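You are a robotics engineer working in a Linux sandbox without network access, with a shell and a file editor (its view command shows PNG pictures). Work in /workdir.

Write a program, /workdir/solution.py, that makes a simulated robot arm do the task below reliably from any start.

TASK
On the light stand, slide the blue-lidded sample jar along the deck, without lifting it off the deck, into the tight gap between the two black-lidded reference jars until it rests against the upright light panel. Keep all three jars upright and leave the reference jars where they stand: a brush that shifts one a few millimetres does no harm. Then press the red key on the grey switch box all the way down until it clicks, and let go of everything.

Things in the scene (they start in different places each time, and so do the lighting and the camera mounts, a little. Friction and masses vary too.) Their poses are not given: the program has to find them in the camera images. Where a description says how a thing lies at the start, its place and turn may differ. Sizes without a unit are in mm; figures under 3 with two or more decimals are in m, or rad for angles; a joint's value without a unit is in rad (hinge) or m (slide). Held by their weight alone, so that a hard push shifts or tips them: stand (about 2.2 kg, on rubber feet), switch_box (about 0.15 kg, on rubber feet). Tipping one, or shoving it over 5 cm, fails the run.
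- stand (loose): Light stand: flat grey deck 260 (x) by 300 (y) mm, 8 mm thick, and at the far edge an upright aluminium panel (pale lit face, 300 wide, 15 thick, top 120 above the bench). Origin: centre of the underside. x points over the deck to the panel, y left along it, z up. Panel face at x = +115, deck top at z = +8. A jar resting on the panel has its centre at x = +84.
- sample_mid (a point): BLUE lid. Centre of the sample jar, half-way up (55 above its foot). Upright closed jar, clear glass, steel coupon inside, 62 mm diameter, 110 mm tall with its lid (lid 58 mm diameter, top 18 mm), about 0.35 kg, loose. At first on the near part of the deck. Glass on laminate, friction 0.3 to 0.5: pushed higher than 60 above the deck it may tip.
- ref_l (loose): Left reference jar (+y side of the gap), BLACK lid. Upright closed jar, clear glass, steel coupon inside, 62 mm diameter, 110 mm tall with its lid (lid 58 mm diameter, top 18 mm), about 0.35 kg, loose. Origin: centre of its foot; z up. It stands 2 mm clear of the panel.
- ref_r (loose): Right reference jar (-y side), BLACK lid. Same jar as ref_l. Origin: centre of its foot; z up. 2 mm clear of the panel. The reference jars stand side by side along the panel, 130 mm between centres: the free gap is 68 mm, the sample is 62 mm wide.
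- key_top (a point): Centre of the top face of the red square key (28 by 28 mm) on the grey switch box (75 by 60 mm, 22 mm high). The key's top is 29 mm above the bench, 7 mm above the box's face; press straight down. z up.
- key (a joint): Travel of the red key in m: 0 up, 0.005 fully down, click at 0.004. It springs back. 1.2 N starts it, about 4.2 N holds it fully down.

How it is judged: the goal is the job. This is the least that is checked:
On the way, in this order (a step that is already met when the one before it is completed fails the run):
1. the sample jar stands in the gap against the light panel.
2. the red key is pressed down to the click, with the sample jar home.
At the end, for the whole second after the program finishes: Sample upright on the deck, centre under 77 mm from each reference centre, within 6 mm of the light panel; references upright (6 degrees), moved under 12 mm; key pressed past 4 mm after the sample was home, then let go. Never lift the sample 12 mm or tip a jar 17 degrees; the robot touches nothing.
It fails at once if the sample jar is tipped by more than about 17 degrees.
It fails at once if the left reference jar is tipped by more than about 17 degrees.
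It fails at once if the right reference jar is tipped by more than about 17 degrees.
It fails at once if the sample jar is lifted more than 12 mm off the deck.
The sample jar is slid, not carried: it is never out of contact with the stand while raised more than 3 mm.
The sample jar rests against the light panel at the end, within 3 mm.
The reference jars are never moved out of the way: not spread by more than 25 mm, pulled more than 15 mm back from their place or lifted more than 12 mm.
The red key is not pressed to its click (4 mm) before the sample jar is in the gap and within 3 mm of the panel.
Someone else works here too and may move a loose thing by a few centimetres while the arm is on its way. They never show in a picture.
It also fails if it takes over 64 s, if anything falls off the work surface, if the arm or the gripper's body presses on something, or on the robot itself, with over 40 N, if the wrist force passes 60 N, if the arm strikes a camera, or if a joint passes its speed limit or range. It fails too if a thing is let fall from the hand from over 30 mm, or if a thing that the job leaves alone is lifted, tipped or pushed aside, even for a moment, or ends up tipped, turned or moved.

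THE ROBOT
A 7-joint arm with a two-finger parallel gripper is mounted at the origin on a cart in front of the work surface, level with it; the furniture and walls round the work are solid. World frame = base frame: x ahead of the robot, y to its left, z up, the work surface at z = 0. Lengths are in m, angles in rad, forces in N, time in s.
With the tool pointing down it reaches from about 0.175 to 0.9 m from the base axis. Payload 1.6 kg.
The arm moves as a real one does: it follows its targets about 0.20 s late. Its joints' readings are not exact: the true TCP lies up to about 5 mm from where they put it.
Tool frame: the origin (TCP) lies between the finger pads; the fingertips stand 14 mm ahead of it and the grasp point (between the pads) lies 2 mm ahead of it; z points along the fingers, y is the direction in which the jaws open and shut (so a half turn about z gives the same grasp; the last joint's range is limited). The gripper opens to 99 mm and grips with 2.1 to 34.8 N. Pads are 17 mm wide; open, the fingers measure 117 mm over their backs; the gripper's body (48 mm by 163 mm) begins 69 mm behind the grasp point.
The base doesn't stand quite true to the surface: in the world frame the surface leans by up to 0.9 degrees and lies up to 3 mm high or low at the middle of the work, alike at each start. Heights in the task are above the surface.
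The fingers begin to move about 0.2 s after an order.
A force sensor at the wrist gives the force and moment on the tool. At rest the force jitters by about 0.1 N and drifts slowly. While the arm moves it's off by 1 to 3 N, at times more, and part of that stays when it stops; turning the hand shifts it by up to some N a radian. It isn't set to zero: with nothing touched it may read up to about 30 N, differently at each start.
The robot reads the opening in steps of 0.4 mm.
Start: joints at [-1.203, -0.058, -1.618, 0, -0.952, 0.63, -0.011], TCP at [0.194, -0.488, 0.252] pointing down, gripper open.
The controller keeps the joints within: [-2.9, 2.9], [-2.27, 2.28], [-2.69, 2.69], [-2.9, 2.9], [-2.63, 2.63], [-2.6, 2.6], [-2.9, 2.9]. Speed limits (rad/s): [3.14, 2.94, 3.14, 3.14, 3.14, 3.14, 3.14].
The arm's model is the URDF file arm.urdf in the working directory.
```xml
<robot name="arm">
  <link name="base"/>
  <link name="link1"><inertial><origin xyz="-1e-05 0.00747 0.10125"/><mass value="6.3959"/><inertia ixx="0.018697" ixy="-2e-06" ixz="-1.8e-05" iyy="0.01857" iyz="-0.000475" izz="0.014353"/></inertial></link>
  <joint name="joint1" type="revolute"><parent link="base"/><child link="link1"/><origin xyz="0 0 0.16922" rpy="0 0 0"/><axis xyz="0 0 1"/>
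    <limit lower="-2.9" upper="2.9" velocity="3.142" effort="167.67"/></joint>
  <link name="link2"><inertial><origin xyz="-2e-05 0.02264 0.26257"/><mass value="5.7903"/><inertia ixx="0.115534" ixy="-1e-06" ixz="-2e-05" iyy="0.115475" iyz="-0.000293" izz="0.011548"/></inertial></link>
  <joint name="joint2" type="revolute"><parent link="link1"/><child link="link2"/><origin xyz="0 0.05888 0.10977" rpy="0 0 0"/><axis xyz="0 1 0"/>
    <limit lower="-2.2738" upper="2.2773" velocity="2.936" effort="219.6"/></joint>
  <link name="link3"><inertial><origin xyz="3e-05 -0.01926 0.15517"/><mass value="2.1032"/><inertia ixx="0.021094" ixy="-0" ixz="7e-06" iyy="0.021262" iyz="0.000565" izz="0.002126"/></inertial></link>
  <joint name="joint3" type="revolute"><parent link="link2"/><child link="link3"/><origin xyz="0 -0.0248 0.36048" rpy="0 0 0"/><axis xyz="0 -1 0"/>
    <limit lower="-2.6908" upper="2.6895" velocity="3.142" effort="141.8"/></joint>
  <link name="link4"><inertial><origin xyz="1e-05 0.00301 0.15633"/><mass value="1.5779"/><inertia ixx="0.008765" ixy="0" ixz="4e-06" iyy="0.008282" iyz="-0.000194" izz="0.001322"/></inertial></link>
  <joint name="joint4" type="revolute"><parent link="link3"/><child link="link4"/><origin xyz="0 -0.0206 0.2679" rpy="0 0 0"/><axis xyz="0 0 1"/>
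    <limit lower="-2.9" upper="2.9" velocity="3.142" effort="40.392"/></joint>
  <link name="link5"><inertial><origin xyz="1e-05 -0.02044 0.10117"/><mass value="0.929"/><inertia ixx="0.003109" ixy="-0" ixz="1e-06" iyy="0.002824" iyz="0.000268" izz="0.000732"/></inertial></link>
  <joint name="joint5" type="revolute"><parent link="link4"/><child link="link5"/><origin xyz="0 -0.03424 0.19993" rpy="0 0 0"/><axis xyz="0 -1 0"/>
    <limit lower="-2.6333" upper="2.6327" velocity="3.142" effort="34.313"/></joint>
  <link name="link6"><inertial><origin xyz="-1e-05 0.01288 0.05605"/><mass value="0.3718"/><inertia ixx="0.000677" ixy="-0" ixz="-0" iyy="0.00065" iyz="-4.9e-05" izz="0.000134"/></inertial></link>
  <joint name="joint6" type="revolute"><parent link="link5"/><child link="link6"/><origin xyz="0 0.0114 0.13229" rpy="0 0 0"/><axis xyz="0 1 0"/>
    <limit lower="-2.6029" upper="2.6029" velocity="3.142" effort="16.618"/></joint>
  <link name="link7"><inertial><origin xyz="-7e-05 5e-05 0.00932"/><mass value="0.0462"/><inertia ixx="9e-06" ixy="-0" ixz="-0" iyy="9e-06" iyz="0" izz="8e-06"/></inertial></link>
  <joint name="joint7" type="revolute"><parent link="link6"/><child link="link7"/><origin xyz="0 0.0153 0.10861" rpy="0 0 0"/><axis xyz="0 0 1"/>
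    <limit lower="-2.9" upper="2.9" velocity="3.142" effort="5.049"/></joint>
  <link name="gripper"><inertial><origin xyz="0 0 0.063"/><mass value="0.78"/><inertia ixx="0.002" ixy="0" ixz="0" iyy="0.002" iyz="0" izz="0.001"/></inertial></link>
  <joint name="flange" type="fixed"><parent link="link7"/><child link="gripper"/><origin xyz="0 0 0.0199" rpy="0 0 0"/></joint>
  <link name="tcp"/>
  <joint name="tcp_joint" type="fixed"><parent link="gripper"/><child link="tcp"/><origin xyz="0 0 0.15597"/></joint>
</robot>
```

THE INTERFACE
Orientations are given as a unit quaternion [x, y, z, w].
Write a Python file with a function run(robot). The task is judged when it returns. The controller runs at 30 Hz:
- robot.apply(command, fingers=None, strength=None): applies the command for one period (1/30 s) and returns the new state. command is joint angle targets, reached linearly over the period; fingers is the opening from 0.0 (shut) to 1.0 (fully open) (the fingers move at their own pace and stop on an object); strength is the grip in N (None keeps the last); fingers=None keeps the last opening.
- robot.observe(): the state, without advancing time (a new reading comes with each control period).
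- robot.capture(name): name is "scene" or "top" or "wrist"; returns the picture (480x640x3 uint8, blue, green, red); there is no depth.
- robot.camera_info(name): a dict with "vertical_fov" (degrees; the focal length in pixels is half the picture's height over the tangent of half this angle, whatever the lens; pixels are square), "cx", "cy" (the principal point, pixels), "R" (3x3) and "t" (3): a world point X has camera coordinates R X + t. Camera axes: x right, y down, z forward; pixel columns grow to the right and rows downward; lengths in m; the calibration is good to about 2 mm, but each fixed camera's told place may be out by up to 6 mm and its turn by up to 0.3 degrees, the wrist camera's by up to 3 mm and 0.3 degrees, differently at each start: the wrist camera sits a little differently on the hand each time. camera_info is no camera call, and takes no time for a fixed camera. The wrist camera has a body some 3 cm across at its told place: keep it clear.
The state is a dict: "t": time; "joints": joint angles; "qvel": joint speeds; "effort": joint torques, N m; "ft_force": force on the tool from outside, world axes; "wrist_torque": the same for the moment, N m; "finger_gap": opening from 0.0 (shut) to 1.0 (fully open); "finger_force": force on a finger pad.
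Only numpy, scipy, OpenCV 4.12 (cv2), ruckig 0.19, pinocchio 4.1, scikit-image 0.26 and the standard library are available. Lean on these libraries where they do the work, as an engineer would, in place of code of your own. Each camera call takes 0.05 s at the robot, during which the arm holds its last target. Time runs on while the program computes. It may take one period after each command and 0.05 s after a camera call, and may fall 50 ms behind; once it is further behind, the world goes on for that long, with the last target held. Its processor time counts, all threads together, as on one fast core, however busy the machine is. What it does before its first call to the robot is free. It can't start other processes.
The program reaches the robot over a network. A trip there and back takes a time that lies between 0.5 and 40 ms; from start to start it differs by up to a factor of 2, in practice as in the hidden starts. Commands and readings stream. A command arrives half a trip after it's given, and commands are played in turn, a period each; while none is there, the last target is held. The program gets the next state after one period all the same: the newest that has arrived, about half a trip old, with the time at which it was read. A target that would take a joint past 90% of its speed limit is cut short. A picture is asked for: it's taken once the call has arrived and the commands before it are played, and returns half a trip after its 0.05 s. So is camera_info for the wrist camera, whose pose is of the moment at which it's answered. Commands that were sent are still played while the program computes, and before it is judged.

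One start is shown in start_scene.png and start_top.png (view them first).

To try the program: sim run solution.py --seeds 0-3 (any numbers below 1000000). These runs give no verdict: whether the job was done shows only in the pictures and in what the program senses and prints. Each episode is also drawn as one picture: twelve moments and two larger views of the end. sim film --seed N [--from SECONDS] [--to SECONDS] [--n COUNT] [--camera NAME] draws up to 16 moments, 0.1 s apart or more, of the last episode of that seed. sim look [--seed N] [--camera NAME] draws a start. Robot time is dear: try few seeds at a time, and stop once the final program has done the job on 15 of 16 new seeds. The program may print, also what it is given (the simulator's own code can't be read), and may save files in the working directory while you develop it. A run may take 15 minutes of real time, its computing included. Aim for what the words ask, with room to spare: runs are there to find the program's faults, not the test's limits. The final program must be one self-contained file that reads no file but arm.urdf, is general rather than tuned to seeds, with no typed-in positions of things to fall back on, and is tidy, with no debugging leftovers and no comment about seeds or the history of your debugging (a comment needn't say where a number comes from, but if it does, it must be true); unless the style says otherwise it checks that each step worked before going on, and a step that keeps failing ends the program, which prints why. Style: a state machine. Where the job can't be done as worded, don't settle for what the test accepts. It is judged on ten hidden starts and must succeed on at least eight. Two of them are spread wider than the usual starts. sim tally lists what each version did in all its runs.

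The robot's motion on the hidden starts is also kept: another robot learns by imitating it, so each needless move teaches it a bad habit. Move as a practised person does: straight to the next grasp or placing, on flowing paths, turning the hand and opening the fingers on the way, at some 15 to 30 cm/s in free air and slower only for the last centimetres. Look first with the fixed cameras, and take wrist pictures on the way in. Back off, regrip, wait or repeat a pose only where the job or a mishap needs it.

View /workdir/start_scene.png

View /workdir/start_top.png

```bash
cd /workdir; ls -la; sim --help; cat arm.urdf | head -60; nproc
```

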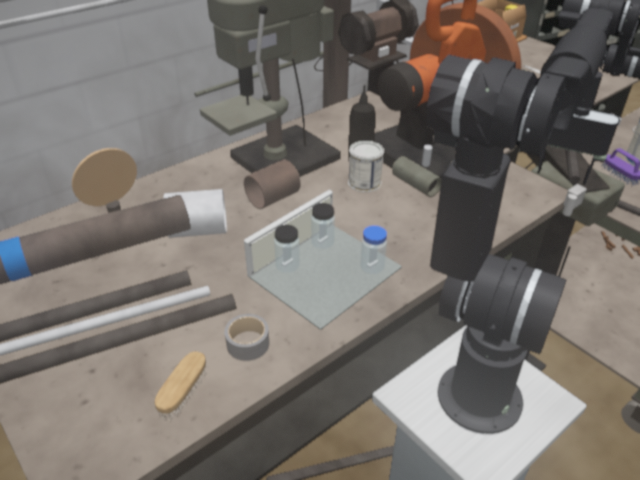

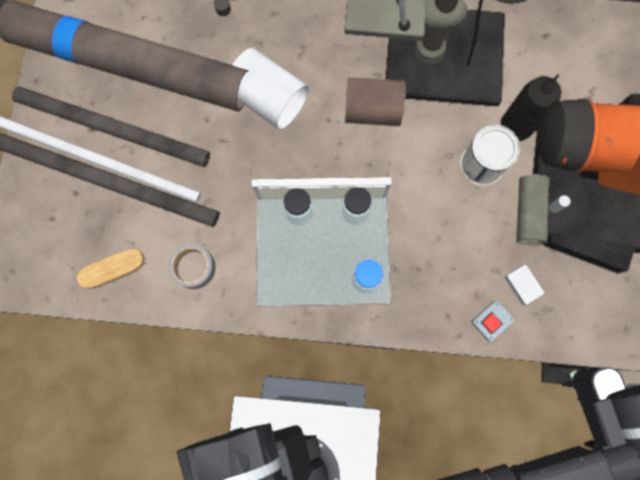

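```text
total 820
drwxr-xr-x  3 agent agent   4096 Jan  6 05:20 .
drwxr-xr-x 23 root  root    4096 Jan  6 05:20 ..
-rw-r--r--  1 agent agent   3472 Jan  1  1970 arm.urdf
drwxr-xr-x  2 agent agent   4096 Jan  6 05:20 pics
-rw-r--r--  1 agent agent 349004 Jan  1  1970 start_scene.png
-rw-r--r--  1 agent agent 470874 Jan  1  1970 start_top.png
usage: sim [-h] {run,look,film,tally} ...

positional arguments:
  {run,look,film,tally}

options:
  -h, --help            show this help message and exit
<robot name="arm">
  <link name="base"/>
  <link name="link1"><inertial><origin xyz="-1e-05 0.00747 0.10125"/><mass value="6.3959"/><inertia ixx="0.018697" ixy="-2e-06" ixz="-1.8e-05" iyy="0.01857" iyz="-0.000475" izz="0.014353"/></inertial></link>
  <joint name="joint1" type="revolute"><parent link="base"/><child link="link1"/><origin xyz="0 0 0.16922" rpy="0 0 0"/><axis xyz="0 0 1"/>
    <limit lower="-2.9" upper="2.9" velocity="3.142" effort="167.67"/></joint>
  <link name="link2"><inertial><origin xyz="-2e-05 0.02264 0.26257"/><mass value="5.7903"/><inertia ixx="0.115534" ixy="-1e-06" ixz="-2e-05" iyy="0.115475" iyz="-0.000293" izz="0.011548"/></inertial></link>
  <joint name="joint2" type="revolute"><parent link="link1"/><child link="link2"/><origin xyz="0 0.05888 0.10977" rpy="0 0 0"/><axis xyz="0 1 0"/>
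    <limit lower="-2.2738" upper="2.2773" velocity="2.936" effort="219.6"/></joint>
  <link name="link3"><inertial><origin xyz="3e-05 -0.01926 0.15517"/><mass value="2.1032"/><inertia ixx="0.021094" ixy="-0" ixz="7e-06" iyy="0.021262" iyz="0.000565" izz="0.002126"/></inertial></link>
  <joint name="joint3" type="revolute"><parent link="link2"/><child link="link3"/><origin xyz="0 -0.0248 0.36048" rpy="0 0 0"/><axis xyz="0 -1 0"/>
    <limit lower="-2.6908" upper="2.6895" velocity="3.142" effort="141.8"/></joint>
  <link name="link4"><inertial><origin xyz="1e-05 0.00301 0.15633"/><mass value="1.5779"/><inertia ixx="0.008765" ixy="0" ixz="4e-06" iyy="0.008282" iyz="-0.000194" izz="0.001322"/></inertial></link>
  <joint name="joint4" type="revolute"><parent link="link3"/><child link="link4"/><origin xyz="0 -0.0206 0.2679" rpy="0 0 0"/><axis xyz="0 0 1"/>
    <limit lower="-2.9" upper="2.9" velocity="3.142" effort="40.392"/></joint>
  <link name="link5"><inertial><origin xyz="1e-05 -0.02044 0.10117"/><mass value="0.929"/><inertia ixx="0.003109" ixy="-0" ixz="1e-06" iyy="0.002824" iyz="0.000268" izz="0.000732"/></inertial></link>
  <joint name="joint5" type="revolute"><parent link="link4"/><child link="link5"/><origin xyz="0 -0.03424 0.19993" rpy="0 0 0"/><axis xyz="0 -1 0"/>
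    <limit lower="-2.6333" upper="2.6327" velocity="3.142" effort="34.313"/></joint>
  <link name="link6"><inertial><origin xyz="-1e-05 0.01288 0.05605"/><mass value="0.3718"/><inertia ixx="0.000677" ixy="-0" ixz="-0" iyy="0.00065" iyz="-4.9e-05" izz="0.000134"/></inertial></link>
  <joint name="joint6" type="revolute"><parent link="link5"/><child link="link6"/><origin xyz="0 0.0114 0.13229" rpy="0 0 0"/><axis xyz="0 1 0"/>
    <limit lower="-2.6029" upper="2.6029" velocity="3.142" effort="16.618"/></joint>
  <link name="link7"><inertial><origin xyz="-7e-05 5e-05 0.00932"/><mass value="0.0462"/><inertia ixx="9e-06" ixy="-0" ixz="-0" iyy="9e-06" iyz="0" izz="8e-06"/></inertial></link>
  <joint name="joint7" type="revolute"><parent link="link6"/><child link="link7"/><origin xyz="0 0.0153 0.10861" rpy="0 0 0"/><axis xyz="0 0 1"/>
    <limit lower="-2.9" upper="2.9" velocity="3.142" effort="5.049"/></joint>
  <link name="gripper"><inertial><origin xyz="0 0 0.063"/><mass value="0.78"/><inertia ixx="0.002" ixy="0" ixz="0" iyy="0.002" iyz="0" izz="0.001"/></inertial></link>
  <joint name="flange" type="fixed"><parent link="link7"/><child link="gripper"/><origin xyz="0 0 0.0199" rpy="0 0 0"/></joint>
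  <link name="tcp"/>
  <joint name="tcp_joint" type="fixed"><parent link="gripper"/><child link="tcp"/><origin xyz="0 0 0.15597"/></joint>
</robot>4
```

```bash
cd /workdir; for c in run look film tally; do sim $c --help; done; ls pics; sim look --seed 1; ls -la pics; python3 -c "import matplotlib" 
```

```text
usage: sim run [-h] [--seeds SEEDS] [--film] program

positional arguments:
  program

options:
  -h, --help     show this help message and exit
  --seeds SEEDS
  --film
usage: sim look [-h] [--seed SEED] [--camera CAMERA]

options:
  -h, --help       show this help message and exit
  --seed SEED
  --camera CAMERA
usage: sim film [-h] [--seed SEED] [--from START] [--to STOP] [--n N]
                [--camera CAMERA]

options:
  -h, --help       show this help message and exit
  --seed SEED
  --from START
  --to STOP
  --n N
  --camera CAMERA
usage: sim tally [-h] [program]

positional arguments:
  program

options:
  -h, --help  show this help message and exit
picture: /workdir/pics/look_1.png
total 360
drwxr-xr-x 2 agent agent   4096 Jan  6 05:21 .
drwxr-xr-x 3 agent agent   4096 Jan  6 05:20 ..
-rw-r--r-- 1 agent agent 356632 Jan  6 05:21 look_1.png
Traceback (most recent call last):
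  File "<string>", line 1, in <module>
    import matplotlib
ModuleNotFoundError: No module named 'matplotlib'
```

```bash
cd /workdir; for s in 1 2 3 4 5 6 7 8 9 10 11 12; do sim look --seed $s --camera top; cp pics/look_$s*.png /tmp/ ; done; ls pics; sim look --seed 1 --camera wrist
```

```text
picture: /workdir/pics/look_2.png
picture: /workdir/pics/look_3.png
picture: /workdir/pics/look_4.png
picture: /workdir/pics/look_5.png
picture: /workdir/pics/look_6.png
picture: /workdir/pics/look_7.png
picture: /workdir/pics/look_8.png
picture: /workdir/pics/look_9.png
picture: /workdir/pics/look_10.png
picture: /workdir/pics/look_11.png
picture: /workdir/pics/look_12.png
picture: /workdir/pics/look_13.png
look_1.png
look_10.png
look_11.png
look_12.png
look_13.png
look_2.png
look_3.png
look_4.png
look_5.png
look_6.png
look_7.png
look_8.png
look_9.png
picture: /workdir/pics/look_14.png
```

```bash
cd /workdir; python3 -c "
import cv2,numpy as np
im=[cv2.imread(f'pics/look_{i}.png') for i in range(2,14)]
print(im[0].shape)
cv2.imwrite('/tmp/m.png',np.vstack([np.hstack(im[i*3:i*3+3]) for i in range(4)]))"
```

View /tmp/m.png

View /workdir/pics/look_14.png

```text
(480, 640, 3)
```

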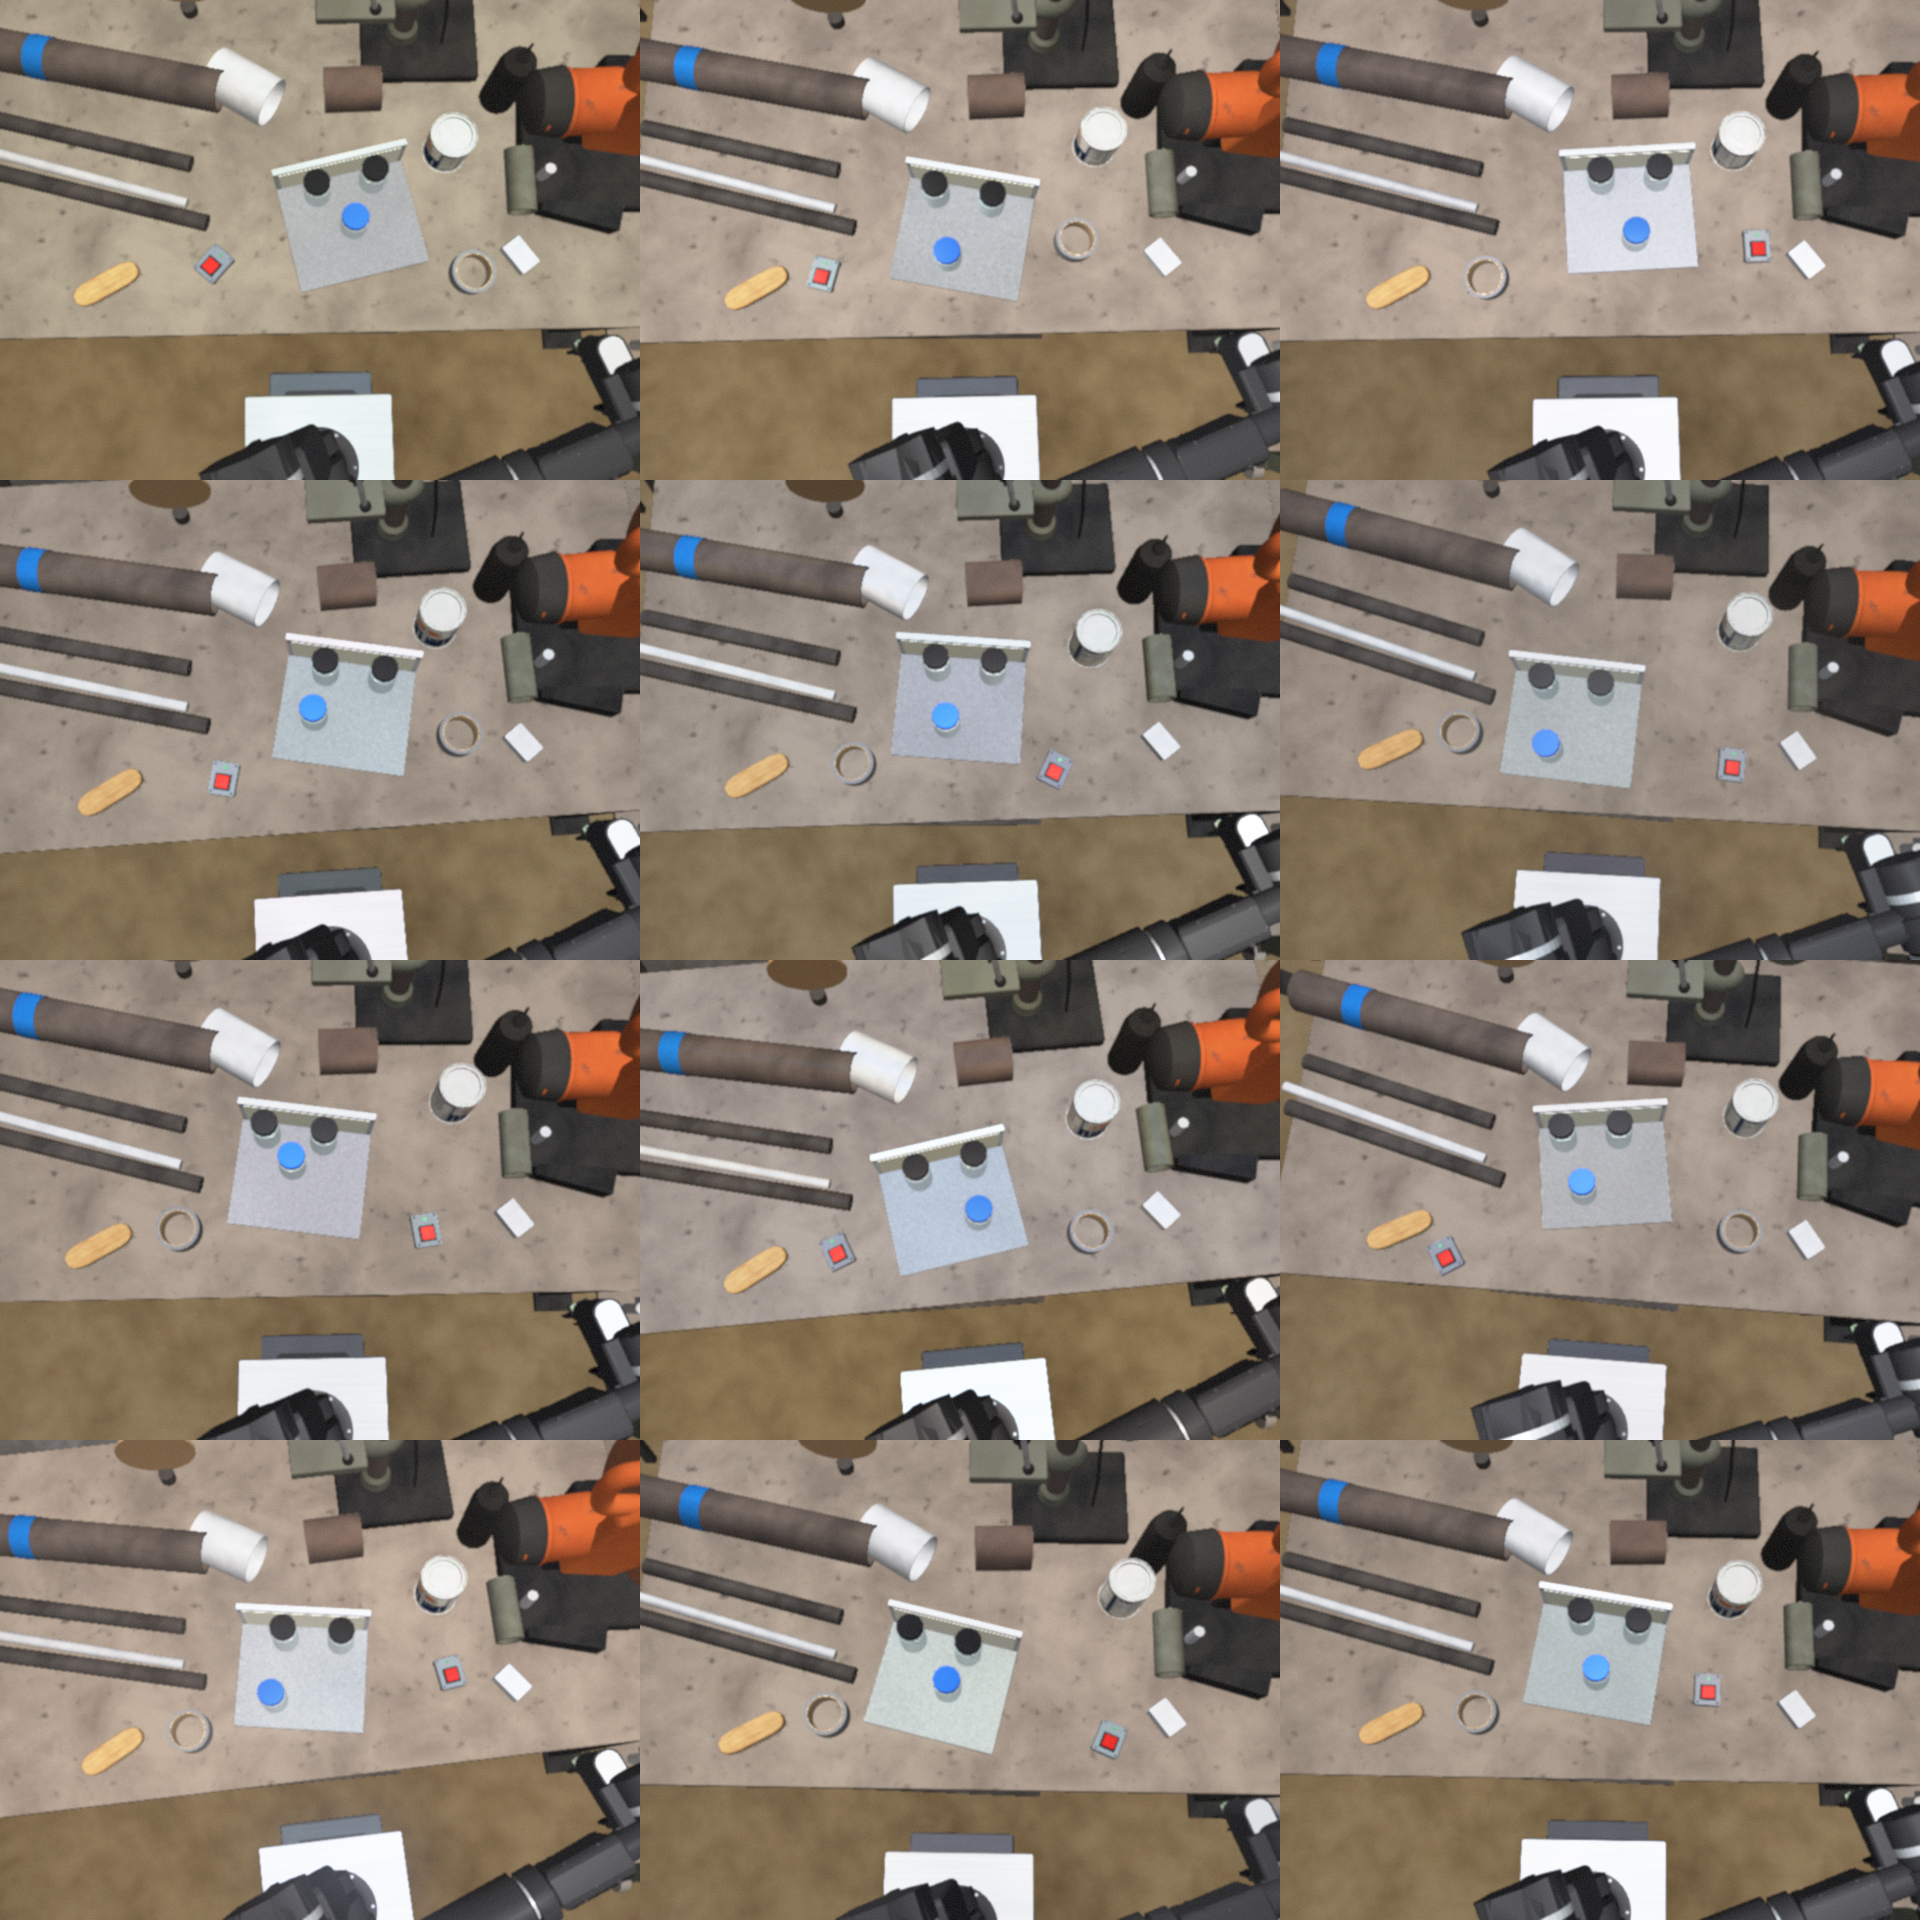

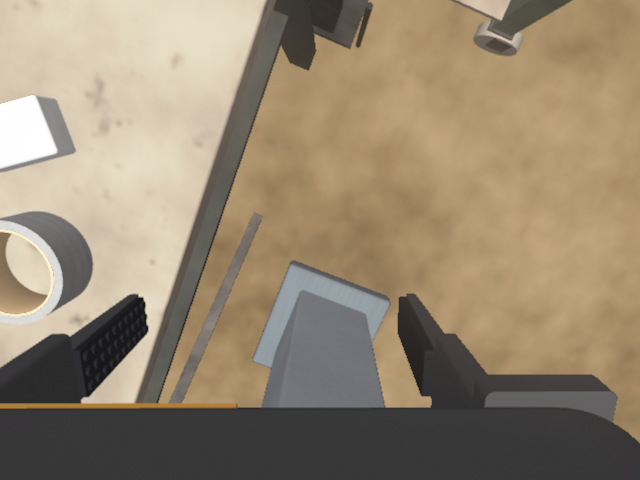

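```bash
cd /workdir; mkdir -p dev data; cat > dev/probe.py <<'E'
import numpy as np, pickle, time, os
def run(robot):
    d={}
    for n in ('top','scene','wrist'):
        d[n]=(robot.capture(n),robot.camera_info(n)); print(n,d[n][1], robot.observe()['t'])
    d['s']=robot.observe(); print(d['s'])
    pickle.dump(d,open('data/probe_%d.pkl'%int(time.time()*10),'wb'))
E
sim run dev/probe.py --seeds 0-1; ls data
```

```text
seed 0: ran (1.53 s)
  peaks (forces smoothed over 0.04 s; joint_speed as a share of its limit): {'wrist_N': 0.02, 'joint_speed': 0.0}
  printed:
    top {'vertical_fov': 43.71620413794246, 'cx': 327.7709511679836, 'cy': 234.06919014859733, 'R': array([[-0.004316  , -0.99998487, -0.00341002],
           [-0.9802827 ,  0.00490459, -0.19753928],
           [ 0.19755301,  0.00249021, -0.98028904]]), 't': array([-0.00187076,  0.52904543,  1.27834179])} 0.0583
    scene {'vertical_fov': 44.13662564733904, 'cx': 319.4789521292294, 'cy': 239.11422926729384, 'R': array([[-0.67990155, -0.73314683, -0.01515292],
           [-0.47888596,  0.45956595, -0.74797552],
           [ 0.55533965, -0.50129319, -0.66355333]]), 't': array([0.30910582, 0.29867877, 1.22612365])} 0.1333
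    wrist {'vertical_fov': 61.19422428548586, 'cx': 325.0611705211602, 'cy': 241.96422403575022, 'R': array([[-9.29242286e-01, -3.69470889e-01, -1.91365016e-04],
           [-3.57847141e-01,  8.99878698e-01,  2.49326597e-01],
           [-9.19467144e-02,  2.31753297e-01, -9.68419440e-01]]), 't': array([-0.01795291,  0.47587722,  0.52318763])} 0.225
    {'t': 0.225, 'joints': array([-1.20330492e+00, -5.76004587e-02, -1.61849344e+00,  5.66847630e-05,
           -9.51958158e-01,  6.29816619e-01, -1.13010297e-02]), 'qvel': array([-0.0024216 ,  0.0006491 , -0.00037021,  0.00217734,  0.00264468,
            0.00156994, -0.00234868]), 'effort': array([ 1.80310912e-01, -2.02615647e+01,  2.11107575e+01, -5.06523973e-01,
            1.54536297e+00, -6.72992111e-03,  2.76193852e-02]), 'ft_force': array([ 3.08614963,  5.60506033, -9.43282305]), 'wrist_torque': array([ 0.19762541, -0.19423664, -0.05636601]), 'finger_force': 0.0, 'finger_gap': 0.9991525423728813}
seed 1: ran (1.53 s)
  peaks (forces smoothed over 0.04 s; joint_speed as a share of its limit): {'wrist_N': 0.02, 'joint_speed': 0.0}
  printed:
    top {'vertical_fov': 43.71620413794246, 'cx': 327.7709511679836, 'cy': 234.06919014859733, 'R': array([[-0.0189711 , -0.99981945, -0.0010817 ],
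           [-0.98465018,  0.01887099, -0.1735163 ],
           [ 0.17350539, -0.0022267 , -0.9848304 ]]), 't': array([-0.01180993,  0.49683368,  1.28643553])} 0.0583
    scene {'vertical_fov': 44.13662564733904, 'cx': 319.4789521292294, 'cy': 239.11422926729384, 'R': array([[-6.49362458e-01, -7.60478820e-01,  6.01472302e-04],
           [-5.03320361e-01,  4.29185201e-01, -7.49979118e-01],
           [ 5.70085092e-01, -4.87311017e-01, -6.61461231e-01]]), 't': array([0.34643981, 0.31631498, 1.22032013])} 0.1333
    wrist {'vertical_fov': 61.19422428548586, 'cx': 325.0611705211602, 'cy': 241.96422403575022, 'R': array([[-9.29242286e-01, -3.69470889e-01, -1.91365016e-04],
           [-3.57847141e-01,  8.99878698e-01,  2.49326597e-01],
           [-9.19467144e-02,  2.31753297e-01, -9.68419440e-01]]), 't': array([-0.01795316,  0.47587673,  0.52318944])} 0.225
    {'t': 0.225, 'joints': array([-1.20330488e+00, -5.75930311e-02, -1.61849093e+00,  5.74824670e-05,
           -9.51953874e-01,  6.29812508e-01, -1.12990595e-02]), 'qvel': array([ 0.00086238, -0.00217583, -0.00061103,  0.0009561 ,  0.00152125,
           -0.00226479,  0.00051893]), 'effort': array([ 1.68463914e-01, -2.02655583e+01,  2.11149734e+01, -5.34276943e-01,
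            1.53519717e+00, -1.77518894e-02, -3.74390677e-03]), 'ft_force': array([ 0.77972357, -5.37815534, -2.56116677]), 'wrist_torque': array([-0.07033645, -0.00432665,  0.00564934]), 'finger_force': 0.0, 'finger_gap': 0.9991525423728813}
2 run
probe_17992129208.pkl
probe_17992129213.pkl
```

```bash
cd /workdir; cat > dev/a.py <<'E'
import pickle,glob,numpy as np,pinocchio as pin,cv2
np.set_printoptions(precision=4,suppress=True)
m=pin.buildModelFromUrdf('arm.urdf');D=m.createData()
for f in sorted(glob.glob('data/probe*')):
    d=pickle.load(open(f,'rb'))
    q=d['s']['joints'];pin.framesForwardKinematics(m,D,q);T=D.oMf[m.getFrameId('tcp')]
    print(T)
    for n in('top','scene','wrist'):
        i=d[n][1];C=-i['R'].T@i['t'];print(n,C)
    print(T.rotation.T@(C-T.translation),'\n',T.rotation.T@i['R'].T)
    for j in range(1,8):print(D.oMi[j].translation)
cv2.imwrite('/tmp/m.png',np.hstack([cv2.resize(d['top'][0][110:320,170:470],None,fx=3,fy=3,interpolation=cv2.INTER_CUBIC),cv2.resize(d['scene'][0][150:360,170:470],None,fx=3,fy=3,interpolation=cv2.INTER_CUBIC)]))
E
python3 dev/a.py; ls pics
```

View /tmp/m.png

```text
  R =
   -0.369797     0.929112 -0.000331366
    0.929112     0.369798   0.00102072
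   0.0010709   6.9584e-05    -0.999999
  p = 0.194025 -0.48739 0.252031

top [ 0.2658 -0.0183  1.3531]
scene [-0.3115  0.7224  1.0442]
wrist [ 0.2017 -0.5561  0.388 ]
[-0.0666 -0.0183 -0.1361] 
 [[ 0.0004  0.9687  0.2483]
 [-1.      0.0003  0.0002]
 [ 0.0001 -0.2483  0.9687]]
[0.     0.     0.1692]
[0.0549 0.0212 0.279 ]
[0.0243 0.0316 0.6389]
[ 0.1014 -0.2258  0.6415]
[ 0.1412 -0.4247  0.6435]
[ 0.1798 -0.4932  0.5365]
[ 0.1941 -0.4876  0.4279]
  R =
   -0.369799     0.929112 -0.000333362
    0.929111     0.369799   0.00102369
   0.0010744  6.88279e-05    -0.999999
  p =  0.194023 -0.487387  0.252033

top [ 0.2661 -0.0076  1.3576]
scene [-0.3277  0.704   1.0417]
wrist [ 0.2017 -0.5561  0.388 ]
[-0.0666 -0.0183 -0.1361] 
 [[ 0.0004  0.9687  0.2483]
 [-1.      0.0003  0.0002]
 [ 0.0001 -0.2483  0.9687]]
[0.     0.     0.1692]
[0.0549 0.0212 0.279 ]
[0.0243 0.0316 0.6389]
[ 0.1014 -0.2258  0.6415]
[ 0.1412 -0.4247  0.6435]
[ 0.1798 -0.4932  0.5365]
[ 0.1941 -0.4876  0.4279]
look_1.png
look_10.png
look_11.png
look_12.png
look_13.png
look_14.png
look_2.png
look_3.png
look_4.png
look_5.png
look_6.png
look_7.png
look_8.png
look_9.png
```

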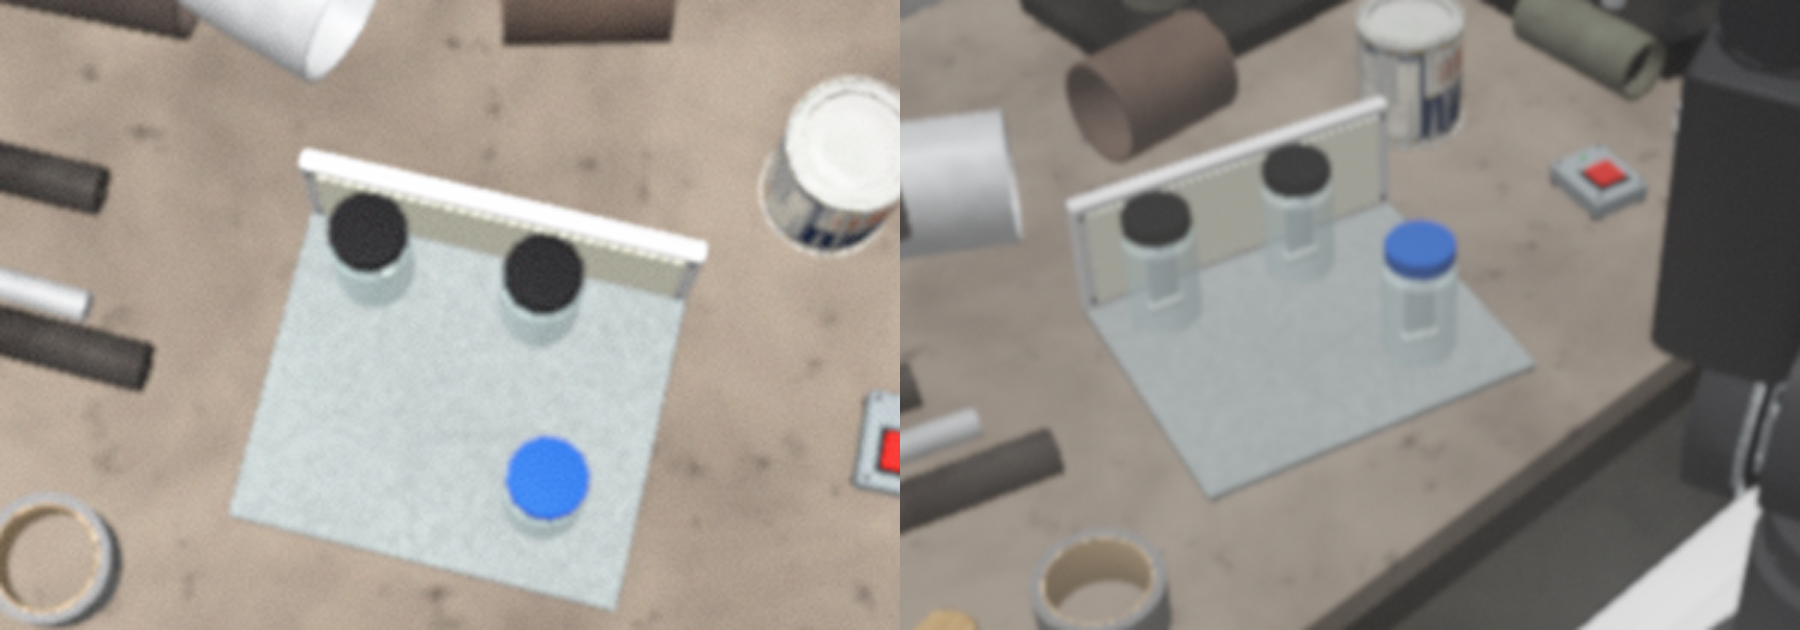

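```bash
cd /workdir; cat > dev/probe2.py <<'E'
import numpy as np, pickle, time, cv2, pinocchio as pin
m=pin.buildModelFromUrdf('arm.urdf');D=m.createData();F=m.getFrameId('tcp')
def rot(yaw,tilt):
    return pin.rpy.rpyToMatrix(0,0,yaw)@pin.rpy.rpyToMatrix(0,np.pi-tilt,0)
def ik(q,p):
    q=q.copy();R=rot(p[3],p[4])
    for _ in range(4):
        J=pin.computeFrameJacobian(m,D,q,F,pin.LOCAL_WORLD_ALIGNED);pin.framesForwardKinematics(m,D,q);T=D.oMf[F]
        e=np.r_[p[:3]-T.translation,pin.log3(R@T.rotation.T)]
        q+=J.T@np.linalg.solve(J@J.T+1e-6*np.eye(6),e)
    return q
def run(robot):
    log=[];pics=[]
    def snap(n):
        a=robot.observe();im=robot.capture(n);b=robot.observe()
        pics.append((n,im,a,b,robot.camera_info(n) if n!='wrist' else wi))
    wi=robot.camera_info('wrist');s0=robot.observe()
    snap('top');snap('scene')
    im=pics[0][1];i=pics[0][4]
    hsv=cv2.cvtColor(im,cv2.COLOR_BGR2HSV);mk=cv2.inRange(hsv,(100,120,120),(125,255,255));mk[:,:180]=0
    v,u=np.nonzero(mk);f=240/np.tan(np.radians(i['vertical_fov']/2))
    d=i['R'].T@np.array([(u.mean()-i['cx'])/f,(v.mean()-i['cy'])/f,1]);C=-i['R'].T@i['t'];S=C+d*(0.115-C[2])/d[2];print(S)
    q=s0['joints'].copy();pin.framesForwardKinematics(m,D,q);T=D.oMf[F]
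    p=np.r_[T.translation,np.arctan2(-T.rotation[1,0],-T.rotation[0,0]),0]
    def go(g,n,shots=(),fing=None):
        nonlocal q,p
        for k in range(1,n+1):
            s=k/n;s=10*s**3-15*s**4+6*s**5
            q=ik(q,p+(g-p)*s);st=robot.apply(q,fingers=fing);log.append((q.copy(),st))
            if k in shots:snap('wrist')
        p=g
    t=np.radians(35)
    go(np.array([S[0]-.07,S[1],.19,0,t]),75,(40,55,68),fing=.42);go(p,20,(19,))
    go(np.array([S[0]-.07,S[1],.055,0,t]),40,(20,));go(p,20,(19,));snap('scene');snap('top')
    go(np.array([S[0]-.05,S[1],.055,0,t]),20);go(p,15,(14,))
    pickle.dump((log,pics,s0),open('data/p2.pkl','wb'))
E
sim run dev/probe2.py --seeds 0; ls pics
```

```text
seed 0: ran (8.43 s)
  peaks (forces smoothed over 0.04 s; joint_speed as a share of its limit): {'wrist_N': 1.18, 'joint_speed': 0.31}
  printed:
    [ 0.44162214 -0.05510611  0.115     ]
seed 0 drawn, picture: /workdir/pics/film_3_0.png
1 run
film_3_0.png
look_1.png
look_10.png
look_11.png
look_12.png
look_13.png
look_14.png
look_2.png
look_3.png
look_4.png
look_5.png
look_6.png
look_7.png
look_8.png
look_9.png
```

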